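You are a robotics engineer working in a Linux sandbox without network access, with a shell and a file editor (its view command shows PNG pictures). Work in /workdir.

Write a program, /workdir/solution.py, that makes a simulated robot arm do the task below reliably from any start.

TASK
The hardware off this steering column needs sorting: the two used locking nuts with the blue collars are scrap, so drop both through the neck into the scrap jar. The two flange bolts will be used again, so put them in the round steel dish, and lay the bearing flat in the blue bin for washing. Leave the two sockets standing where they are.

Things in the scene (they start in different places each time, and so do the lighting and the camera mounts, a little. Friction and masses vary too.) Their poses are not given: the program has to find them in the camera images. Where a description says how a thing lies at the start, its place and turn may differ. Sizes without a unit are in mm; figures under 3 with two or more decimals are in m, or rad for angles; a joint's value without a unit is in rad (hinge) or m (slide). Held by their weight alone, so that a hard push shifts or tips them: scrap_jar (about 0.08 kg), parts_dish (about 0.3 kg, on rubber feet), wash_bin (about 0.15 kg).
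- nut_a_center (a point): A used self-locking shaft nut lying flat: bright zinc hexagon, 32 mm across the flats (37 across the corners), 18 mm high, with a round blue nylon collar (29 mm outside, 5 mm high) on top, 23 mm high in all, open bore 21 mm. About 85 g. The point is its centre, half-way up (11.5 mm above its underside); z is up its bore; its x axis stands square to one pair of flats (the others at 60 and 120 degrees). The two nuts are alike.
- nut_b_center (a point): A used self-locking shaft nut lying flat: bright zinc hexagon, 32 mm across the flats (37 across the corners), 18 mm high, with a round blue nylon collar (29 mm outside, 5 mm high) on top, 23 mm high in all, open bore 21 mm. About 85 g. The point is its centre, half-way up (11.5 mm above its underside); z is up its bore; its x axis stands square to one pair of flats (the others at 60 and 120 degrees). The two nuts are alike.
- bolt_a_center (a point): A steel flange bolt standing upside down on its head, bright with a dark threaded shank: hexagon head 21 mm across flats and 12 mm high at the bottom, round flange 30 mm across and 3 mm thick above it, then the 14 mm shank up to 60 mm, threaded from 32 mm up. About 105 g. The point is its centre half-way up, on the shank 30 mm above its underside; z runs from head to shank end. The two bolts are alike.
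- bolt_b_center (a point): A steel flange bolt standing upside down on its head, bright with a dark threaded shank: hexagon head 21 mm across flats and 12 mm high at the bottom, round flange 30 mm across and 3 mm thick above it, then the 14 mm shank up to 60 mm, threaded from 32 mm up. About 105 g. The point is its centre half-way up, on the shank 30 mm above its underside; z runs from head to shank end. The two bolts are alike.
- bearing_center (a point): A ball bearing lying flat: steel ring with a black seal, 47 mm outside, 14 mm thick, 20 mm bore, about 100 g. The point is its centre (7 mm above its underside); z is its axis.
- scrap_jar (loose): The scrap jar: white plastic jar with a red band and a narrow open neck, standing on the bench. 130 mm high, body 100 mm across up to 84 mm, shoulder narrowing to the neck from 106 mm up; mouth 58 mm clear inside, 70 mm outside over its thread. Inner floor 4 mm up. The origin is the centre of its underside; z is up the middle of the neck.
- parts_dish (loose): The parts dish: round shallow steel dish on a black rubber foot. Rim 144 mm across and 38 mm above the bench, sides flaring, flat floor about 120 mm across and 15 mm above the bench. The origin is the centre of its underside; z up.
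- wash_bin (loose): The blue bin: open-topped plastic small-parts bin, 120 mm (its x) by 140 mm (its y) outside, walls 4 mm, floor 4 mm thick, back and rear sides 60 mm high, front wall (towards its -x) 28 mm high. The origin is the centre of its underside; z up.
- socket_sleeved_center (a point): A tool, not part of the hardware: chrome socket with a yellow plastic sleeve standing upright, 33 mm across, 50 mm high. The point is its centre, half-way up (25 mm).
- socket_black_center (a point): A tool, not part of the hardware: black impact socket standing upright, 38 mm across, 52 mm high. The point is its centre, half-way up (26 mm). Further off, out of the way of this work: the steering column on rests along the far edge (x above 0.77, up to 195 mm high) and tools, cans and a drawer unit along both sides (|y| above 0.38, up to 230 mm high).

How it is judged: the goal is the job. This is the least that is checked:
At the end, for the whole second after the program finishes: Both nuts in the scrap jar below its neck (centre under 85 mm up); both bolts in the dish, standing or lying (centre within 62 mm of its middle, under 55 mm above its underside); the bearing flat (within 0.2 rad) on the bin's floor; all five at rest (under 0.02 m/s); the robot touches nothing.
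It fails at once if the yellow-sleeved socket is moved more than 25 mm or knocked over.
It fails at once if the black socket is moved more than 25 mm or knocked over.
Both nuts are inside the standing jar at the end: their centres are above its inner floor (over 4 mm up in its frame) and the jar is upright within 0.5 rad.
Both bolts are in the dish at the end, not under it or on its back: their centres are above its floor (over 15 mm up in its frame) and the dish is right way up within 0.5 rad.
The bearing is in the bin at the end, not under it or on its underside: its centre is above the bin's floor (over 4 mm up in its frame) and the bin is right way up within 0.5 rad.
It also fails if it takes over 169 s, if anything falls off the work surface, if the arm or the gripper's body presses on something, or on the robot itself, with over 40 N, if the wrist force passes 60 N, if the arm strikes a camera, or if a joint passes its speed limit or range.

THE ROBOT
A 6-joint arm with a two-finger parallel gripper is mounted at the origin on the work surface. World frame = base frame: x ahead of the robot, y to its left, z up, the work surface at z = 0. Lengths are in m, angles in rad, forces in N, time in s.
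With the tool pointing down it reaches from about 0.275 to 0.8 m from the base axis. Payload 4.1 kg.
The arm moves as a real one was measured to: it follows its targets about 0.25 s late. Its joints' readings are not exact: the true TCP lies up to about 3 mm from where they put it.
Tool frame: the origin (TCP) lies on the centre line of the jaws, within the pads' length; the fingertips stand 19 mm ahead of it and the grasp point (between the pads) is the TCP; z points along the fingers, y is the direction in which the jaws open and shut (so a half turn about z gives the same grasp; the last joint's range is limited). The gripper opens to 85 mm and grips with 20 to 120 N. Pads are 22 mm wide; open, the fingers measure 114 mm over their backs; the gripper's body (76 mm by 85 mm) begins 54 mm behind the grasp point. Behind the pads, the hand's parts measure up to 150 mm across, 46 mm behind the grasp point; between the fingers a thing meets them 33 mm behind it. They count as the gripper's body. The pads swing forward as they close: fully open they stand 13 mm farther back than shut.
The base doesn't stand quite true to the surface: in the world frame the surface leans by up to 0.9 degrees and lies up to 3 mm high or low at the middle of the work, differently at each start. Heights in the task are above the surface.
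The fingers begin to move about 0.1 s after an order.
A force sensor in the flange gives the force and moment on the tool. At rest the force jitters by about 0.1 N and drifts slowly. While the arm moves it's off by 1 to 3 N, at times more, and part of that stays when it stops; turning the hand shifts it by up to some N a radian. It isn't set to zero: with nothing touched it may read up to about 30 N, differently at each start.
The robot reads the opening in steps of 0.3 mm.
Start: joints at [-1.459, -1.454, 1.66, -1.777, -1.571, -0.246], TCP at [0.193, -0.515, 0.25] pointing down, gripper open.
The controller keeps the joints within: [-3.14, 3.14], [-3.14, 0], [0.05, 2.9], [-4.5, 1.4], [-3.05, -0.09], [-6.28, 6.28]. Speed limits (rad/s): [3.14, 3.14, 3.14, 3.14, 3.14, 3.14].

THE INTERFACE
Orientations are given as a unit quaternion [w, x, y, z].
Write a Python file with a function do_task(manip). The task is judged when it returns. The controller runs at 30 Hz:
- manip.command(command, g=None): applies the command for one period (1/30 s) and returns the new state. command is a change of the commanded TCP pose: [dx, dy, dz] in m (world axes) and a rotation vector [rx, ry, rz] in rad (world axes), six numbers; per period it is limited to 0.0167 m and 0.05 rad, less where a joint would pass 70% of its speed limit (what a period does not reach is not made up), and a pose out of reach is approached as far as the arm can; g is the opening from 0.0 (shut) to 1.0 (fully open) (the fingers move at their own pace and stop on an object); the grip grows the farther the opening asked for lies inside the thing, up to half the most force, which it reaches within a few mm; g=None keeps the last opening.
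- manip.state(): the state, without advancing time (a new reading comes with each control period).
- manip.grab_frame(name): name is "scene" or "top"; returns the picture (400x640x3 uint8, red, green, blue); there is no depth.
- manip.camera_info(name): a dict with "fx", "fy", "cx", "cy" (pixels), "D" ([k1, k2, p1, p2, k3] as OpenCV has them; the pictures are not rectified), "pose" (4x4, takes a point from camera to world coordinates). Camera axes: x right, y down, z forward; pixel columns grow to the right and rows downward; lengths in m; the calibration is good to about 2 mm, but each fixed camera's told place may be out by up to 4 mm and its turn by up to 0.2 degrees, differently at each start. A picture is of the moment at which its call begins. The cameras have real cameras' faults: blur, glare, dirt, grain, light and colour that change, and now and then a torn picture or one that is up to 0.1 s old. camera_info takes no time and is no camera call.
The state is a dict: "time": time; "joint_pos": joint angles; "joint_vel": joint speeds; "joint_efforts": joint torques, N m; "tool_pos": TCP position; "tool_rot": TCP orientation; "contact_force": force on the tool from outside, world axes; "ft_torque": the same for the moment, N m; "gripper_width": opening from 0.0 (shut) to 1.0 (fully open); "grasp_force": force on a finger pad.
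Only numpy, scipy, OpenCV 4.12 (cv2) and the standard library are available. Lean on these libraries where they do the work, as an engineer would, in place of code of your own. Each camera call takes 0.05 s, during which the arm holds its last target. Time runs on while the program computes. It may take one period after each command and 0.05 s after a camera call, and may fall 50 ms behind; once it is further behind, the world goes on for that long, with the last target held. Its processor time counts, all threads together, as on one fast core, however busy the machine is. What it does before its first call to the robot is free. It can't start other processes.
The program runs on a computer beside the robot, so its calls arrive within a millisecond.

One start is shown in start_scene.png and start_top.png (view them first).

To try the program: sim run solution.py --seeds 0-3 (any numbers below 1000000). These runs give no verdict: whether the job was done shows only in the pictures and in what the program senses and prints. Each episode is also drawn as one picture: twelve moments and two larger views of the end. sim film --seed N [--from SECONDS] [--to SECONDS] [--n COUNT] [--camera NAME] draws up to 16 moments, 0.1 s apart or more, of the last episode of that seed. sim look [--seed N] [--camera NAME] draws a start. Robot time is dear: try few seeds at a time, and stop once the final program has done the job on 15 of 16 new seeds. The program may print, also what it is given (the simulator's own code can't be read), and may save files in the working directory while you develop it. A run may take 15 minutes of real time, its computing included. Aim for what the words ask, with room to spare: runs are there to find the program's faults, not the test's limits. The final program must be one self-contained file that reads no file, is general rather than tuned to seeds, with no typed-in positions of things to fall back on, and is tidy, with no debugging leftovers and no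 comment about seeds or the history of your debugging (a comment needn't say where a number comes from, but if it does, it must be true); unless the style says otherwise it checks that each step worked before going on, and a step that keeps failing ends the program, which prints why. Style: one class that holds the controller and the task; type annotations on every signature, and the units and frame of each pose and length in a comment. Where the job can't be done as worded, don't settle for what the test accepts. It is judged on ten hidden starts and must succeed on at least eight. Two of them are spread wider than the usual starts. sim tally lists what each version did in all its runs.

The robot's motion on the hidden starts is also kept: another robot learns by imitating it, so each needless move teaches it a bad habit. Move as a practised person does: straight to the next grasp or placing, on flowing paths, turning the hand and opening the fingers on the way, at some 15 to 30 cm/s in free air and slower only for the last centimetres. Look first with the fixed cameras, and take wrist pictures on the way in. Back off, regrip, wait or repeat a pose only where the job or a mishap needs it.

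View /workdir/start_scene.png

View /workdir/start_top.png

```bash
cd /workdir; ls -la; sim --help; sim run --help; sim look --help; sim film --help; nproc; python3 -c "import cv2,scipy,numpy;print(cv2.__version__,scipy.__version__,numpy.__version__)"; pip list 2>/dev/null
```

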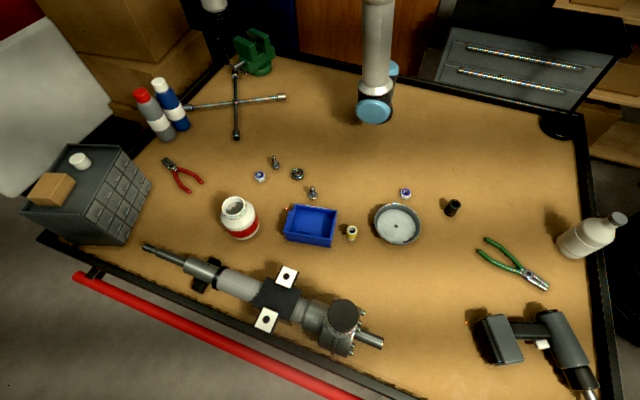

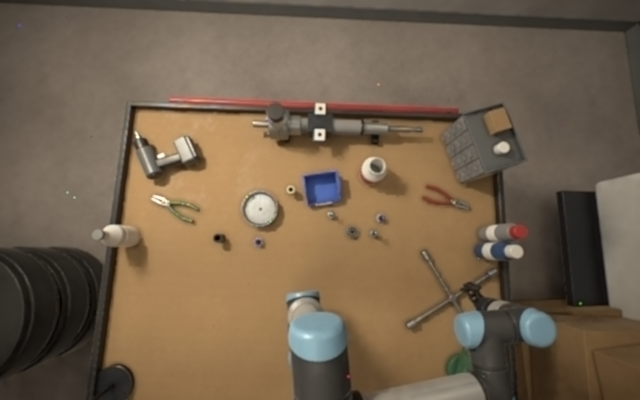

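```text
total 588
drwxr-xr-x  3 agent agent   4096 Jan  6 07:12 .
drwxr-xr-x 23 root  root    4096 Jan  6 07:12 ..
drwxr-xr-x  2 agent agent   4096 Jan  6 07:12 pics
-rw-r--r--  1 agent agent 341584 Jan  1  1970 start_scene.png
-rw-r--r--  1 agent agent 242696 Jan  1  1970 start_top.png
usage: sim [-h] {run,look,film,tally} ...

positional arguments:
  {run,look,film,tally}

options:
  -h, --help            show this help message and exit
usage: sim run [-h] [--seeds SEEDS] [--film] program

positional arguments:
  program

options:
  -h, --help     show this help message and exit
  --seeds SEEDS
  --film
usage: sim look [-h] [--seed SEED] [--camera CAMERA]

options:
  -h, --help       show this help message and exit
  --seed SEED
  --camera CAMERA
usage: sim film [-h] [--seed SEED] [--from START] [--to STOP] [--n N]
                [--camera CAMERA]

options:
  -h, --help       show this help message and exit
  --seed SEED
  --from START
  --to STOP
  --n N
  --camera CAMERA
4
4.12.0 1.16.1 2.3.5
```

```bash
cd /workdir; mkdir -p data; cat > grab.py <<'E'
import numpy as np, cv2, pickle, time, os
def do_task(manip):
    d={'state':manip.state()}
    for n in ('scene','top'):
        d[n+'_info']=manip.camera_info(n)
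        d[n]=[]
    for i in range(6):
        for n in ('scene','top'):
            d[n].append(manip.grab_frame(n))
    print(d['state'],d['scene_info'],d['top_info'])
    k=len(os.listdir('data'))
    pickle.dump(d,open('data/%d.pkl'%(time.time()*1000),'wb'))
E
time sim run grab.py --seeds 0-1; ls data pics; time sim look --seed 2; ls pics; sim tally
```

```text
seed 0: ran (1.9 s)
  peaks (forces smoothed over 0.04 s; joint_speed as a share of its limit): {'wrist_N': 0.04, 'joint_speed': 0.0}
  printed:
    {'time': 0.0, 'joint_pos': array([-1.459104, -1.4535  ,  1.660008, -1.777296, -1.5708  , -0.246108]), 'joint_vel': array([ 1.81152856e-03, -8.78415451e-04, -3.36599837e-03, -1.74192318e-03,
           -2.14153215e-03, -7.01709479e-05]), 'joint_efforts': array([-1.13021196e-01, -2.73832024e+01, -2.27322411e+01, -2.56942547e+00,
           -1.20620486e-02,  1.60049554e-02]), 'tool_pos': array([ 0.19261763, -0.51514645,  0.25030186]), 'tool_rot': array([-1.92650214e-06,  8.21649170e-01, -5.69993546e-01, -4.12256919e-06]), 'contact_force': array([  4.28713086,   7.78677323, -13.01394162]), 'ft_torque': array([ 0.25434056, -0.02286564,  0.07067303]), 'grasp_force': 0.0, 'gripper_width': 1.0004683840749415} {'fx': 293.47222222222223, 'fy': 293.47222222222223, 'cx': 327.0388888888889, 'cy': 193.57222222222222, 'D': array([0., 0., 0., 0., 0.]), 'pose': array([[-0.34723625,  0.80769062, -0.47651112,  0.95380774],
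           [ 0.93768407,  0.30621793, -0.16425335,  0.14644281],
           [ 0.01325035, -0.5038516 , -0.8636886 ,  0.86617203],
           [ 0.        ,  0.        ,  0.        ,  1.        ]])} {'fx': 291.4111111111111, 'fy': 291.23333333333335, 'cx': 320.6222222222222, 'cy': 203.5888888888889, 'D': array([0., 0., 0., 0., 0.]), 'pose': array([[-0.0059018 , -0.98963069,  0.14351399,  0.34956383],
           [-0.99996285,  0.00674232,  0.00537112, -0.03121368],
           [-0.00628305, -0.14347695, -0.98963371,  1.18228837],
           [ 0.        ,  0.        ,  0.        ,  1.        ]])}
seed 1: ran (1.9 s)
  peaks (forces smoothed over 0.04 s; joint_speed as a share of its limit): {'wrist_N': 0.02, 'joint_speed': 0.0}
  printed:
    {'time': 0.0, 'joint_pos': array([-1.459104, -1.4535  ,  1.659996, -1.777308, -1.5708  , -0.246096]), 'joint_vel': array([-0.00101765,  0.00094272, -0.00286778, -0.00048303,  0.00319583,
            0.00250411]), 'joint_efforts': array([  0.38611564, -27.73639597, -22.66650793,  -2.55074365,
             0.05336677,   0.0372313 ]), 'tool_pos': array([ 0.19261842, -0.51515347,  0.25030886]), 'tool_rot': array([ 7.10944844e-06,  8.21645750e-01, -5.69998476e-01,  3.77375031e-06]), 'contact_force': array([ 1.03440141, -7.74640674, -3.36453701]), 'ft_torque': array([0.0214779 , 0.00254094, 0.00936381]), 'grasp_force': 0.0, 'gripper_width': 1.0004683840749415} {'fx': 293.47222222222223, 'fy': 293.47222222222223, 'cx': 327.0388888888889, 'cy': 193.57222222222222, 'D': array([0., 0., 0., 0., 0.]), 'pose': array([[-0.2852956 ,  0.81426319, -0.50555107,  0.9657197 ],
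           [ 0.95840642,  0.24675843, -0.14341345,  0.1323462 ],
           [ 0.0079727 , -0.52543862, -0.85079416,  0.81990091],
           [ 0.        ,  0.        ,  0.        ,  1.        ]])} {'fx': 291.4111111111111, 'fy': 291.23333333333335, 'cx': 320.6222222222222, 'cy': 203.5888888888889, 'D': array([0., 0., 0., 0., 0.]), 'pose': array([[-0.02005775, -0.98993319,  0.14010702,  0.34917744],
           [-0.99979785,  0.02005505, -0.00143132, -0.01053529],
           [-0.00139294, -0.1401074 , -0.99013533,  1.20424871],
           [ 0.        ,  0.        ,  0.        ,  1.        ]])}
2 run
data:
1799219549362.pkl
1799219549552.pkl

pics:
picture: /workdir/pics/look_1.png
look_1.png
version 1, grab.py: 2 runs, on seeds 0-1; peak wrist force 0 N, highest fall 0 mm
The program as it stands hasn't run.

real	0m8.427s
user	0m0.030s
sys	0m0.008s

real	0m2.673s
user	0m0.020s
sys	0m0.020s
```

```bash
cd /workdir; cat > v.py <<'E'
import pickle,glob,cv2,numpy as np
for i,f in enumerate(sorted(glob.glob('data/*.pkl'))):
    d=pickle.load(open(f,'rb'))
    a=d['scene'][0][130:290,190:490]; b=d['top'][0][130:290,170:470]
    im=np.vstack([a,b]); im=cv2.resize(im,None,fx=4.5,fy=4.5,interpolation=cv2.INTER_CUBIC)
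    cv2.imwrite(f'pics/z{i}.png',im[...,::-1])
    for n in('scene','top'):
        s=np.array(d[n],float); print(n,s.mean((1,2)).round(1).tolist(),np.median(s.std(0)))
E
python3 v.py
```

View /workdir/pics/z0.png

View /workdir/pics/z1.png

View /workdir/pics/look_1.png

```text
scene [[119.7, 93.3, 65.3], [119.7, 93.4, 65.5], [118.3, 92.3, 64.5], [116.9, 91.0, 63.5], [117.7, 91.5, 63.9], [119.2, 92.9, 64.9]] 10.275375094532235
top [[122.0, 107.0, 91.9], [131.2, 115.7, 99.5], [131.2, 115.7, 99.5], [129.8, 114.4, 98.3], [132.5, 117.0, 100.6], [131.2, 115.7, 99.5]] 3.2145502536643185
scene [[75.3, 55.4, 35.4], [75.3, 55.5, 35.4], [75.7, 55.8, 35.7], [75.9, 56.0, 35.8], [75.7, 55.8, 35.7], [75.3, 55.5, 35.4]] 2.29128784747792
top [[116.2, 107.4, 93.0], [116.2, 107.4, 93.0], [116.6, 107.7, 93.3], [116.2, 107.4, 93.0], [112.5, 103.8, 89.8], [116.2, 107.4, 92.9]] 1.3437096247164249
```

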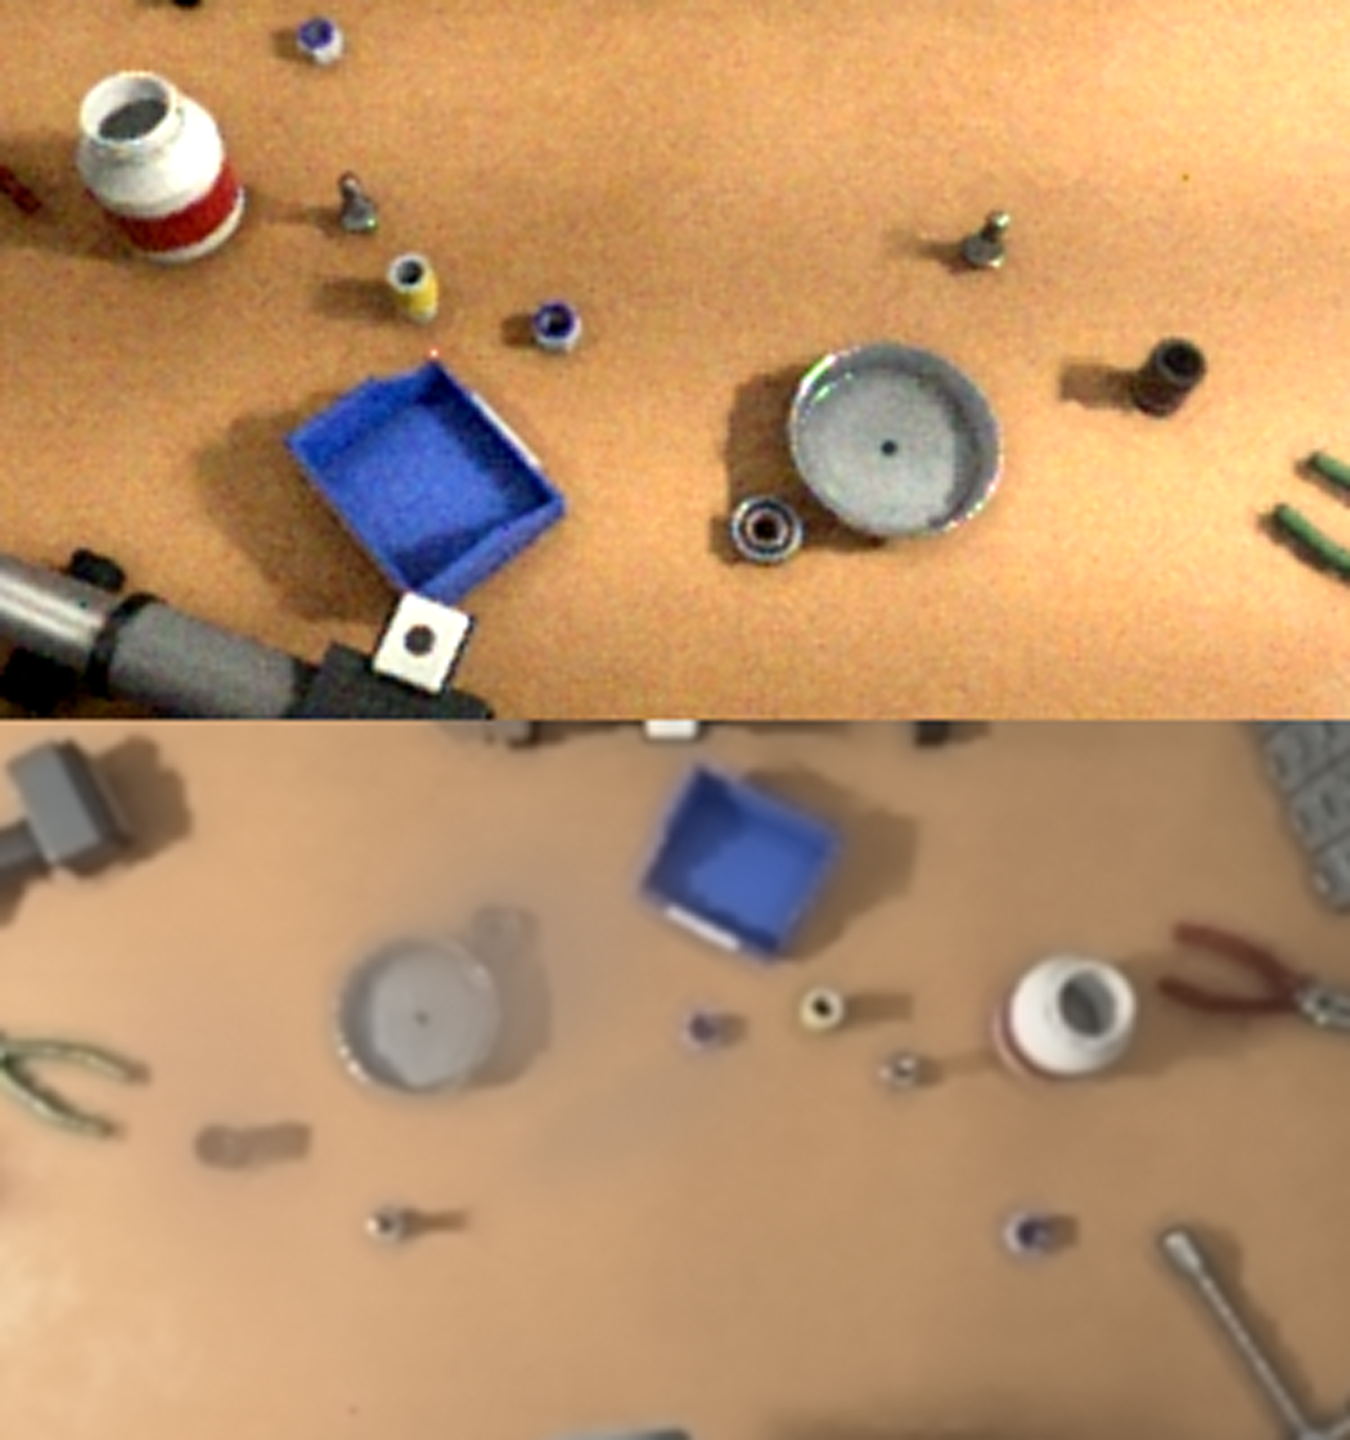

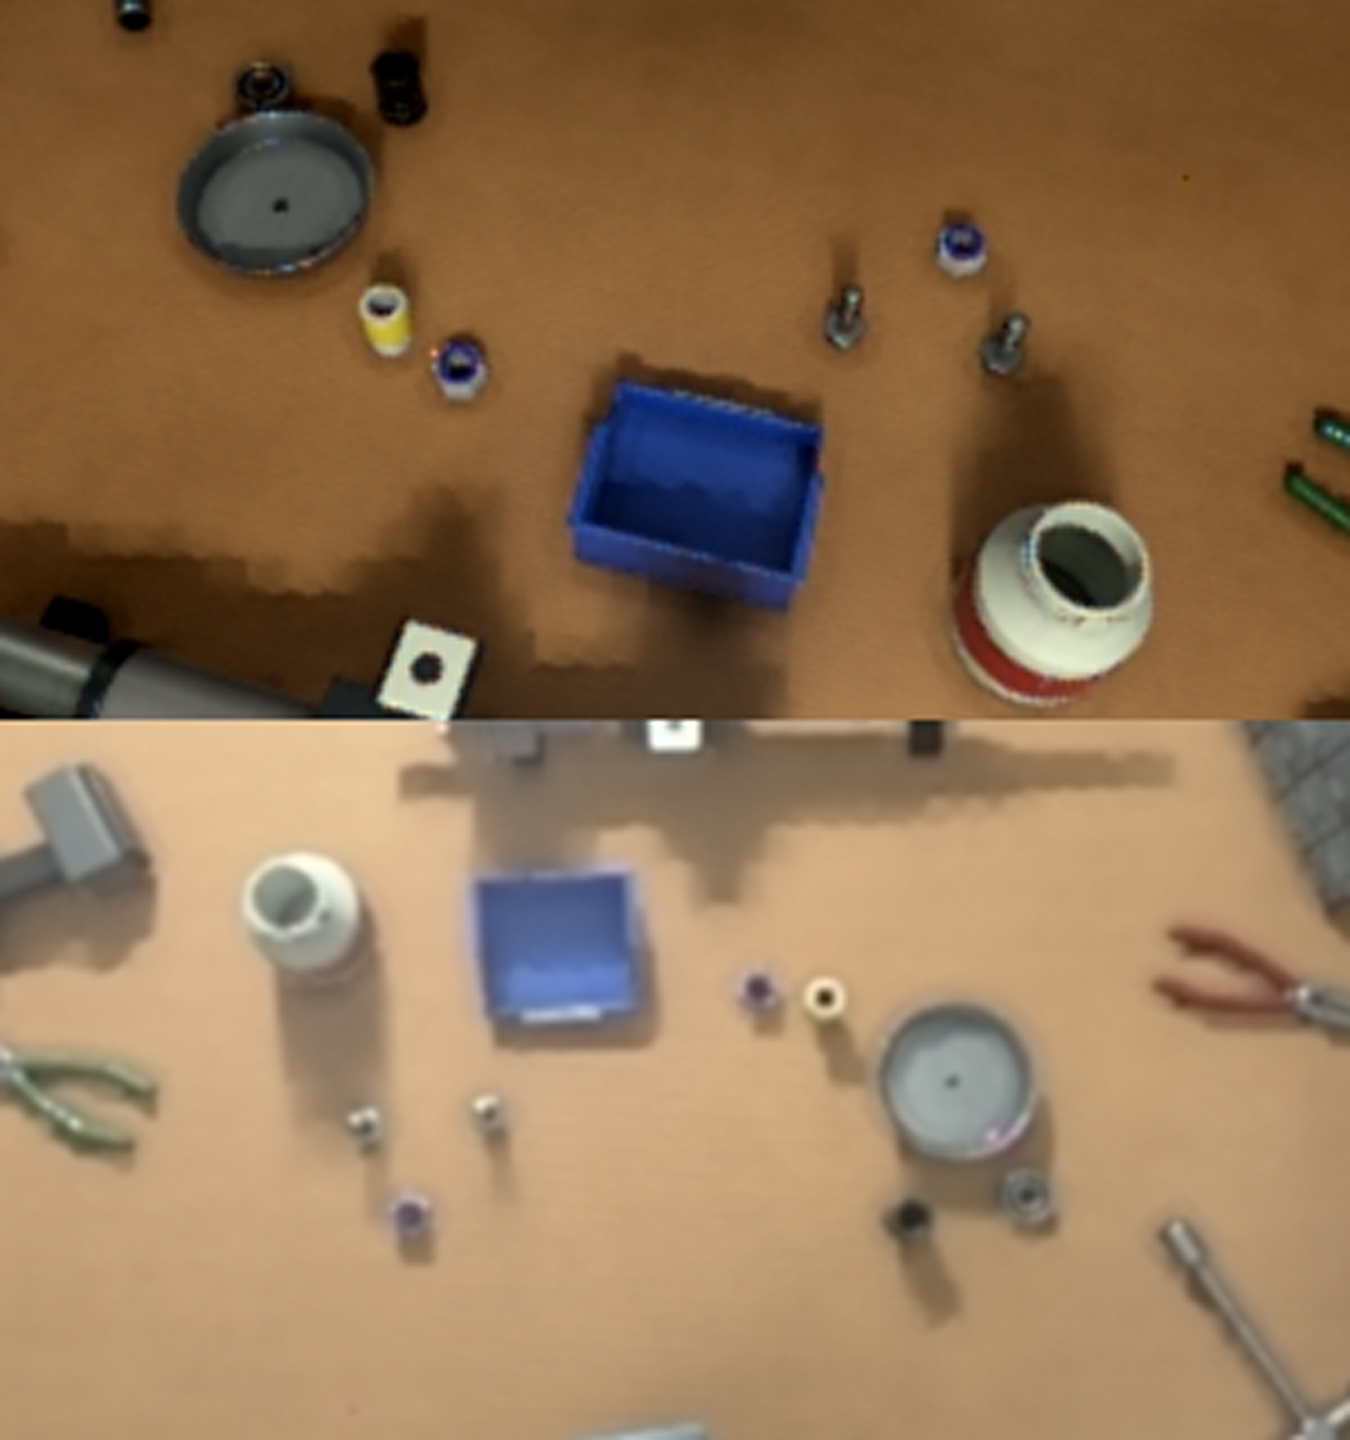

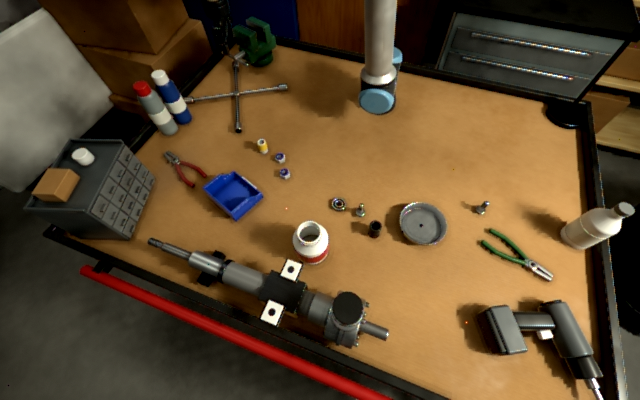

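```bash
cd /workdir; sed -i '/print(d/d' grab.py; mkdir -p set; i=0; for f in data/*.pkl; do mv $f set/$i.pkl; i=$((i+1)); done
for s in $(seq 2 23); do sim run grab.py --seeds $s >/dev/null; mv data/*.pkl set/$s.pkl; done; ls set
cat > v.py <<'E'
import pickle,glob,cv2,numpy as np,sys
def rect(img,info,res=0.002,x0=0.22,x1=0.82,y0=-0.45,y1=0.45):
    X,Y=np.meshgrid(np.arange(x1,x0,-res),np.arange(y1,y0,-res),indexing='ij')
    P=np.stack([X,Y,0*X],-1); T=info['pose']; C=(P-T[:3,3])@T[:3,:3]
    u=C[...,0]/C[...,2]*info['fx']+info['cx']; v=C[...,1]/C[...,2]*info['fy']+info['cy']
    return cv2.remap(img,u.astype('f4'),v.astype('f4'),cv2.INTER_CUBIC)
for g in range(3):
    rows=[]
    for s in range(g*8,g*8+8):
        d=pickle.load(open(f'set/{s}.pkl','rb'))
        r=np.hstack([rect(np.median(np.array(d[n],'f4'),0),d[n+'_info']) for n in('scene','top')]).clip(0,255).astype('u1')
        cv2.putText(r,str(s),(5,20),0,.7,(255,255,255),2); rows.append(r)
    cv2.imwrite(f'pics/g{g}.png',np.hstack([np.vstack(rows[:4]),np.vstack(rows[4:])])[...,::-1])
E
python3 v.py
```

View /workdir/pics/g0.png

View /workdir/pics/g1.png

View /workdir/pics/g2.png

```text
0.pkl
1.pkl
10.pkl
11.pkl
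12.pkl
13.pkl
14.pkl
15.pkl
16.pkl
17.pkl
18.pkl
19.pkl
2.pkl
20.pkl
21.pkl
22.pkl
23.pkl
3.pkl
4.pkl
5.pkl
6.pkl
7.pkl
8.pkl
9.pkl
```

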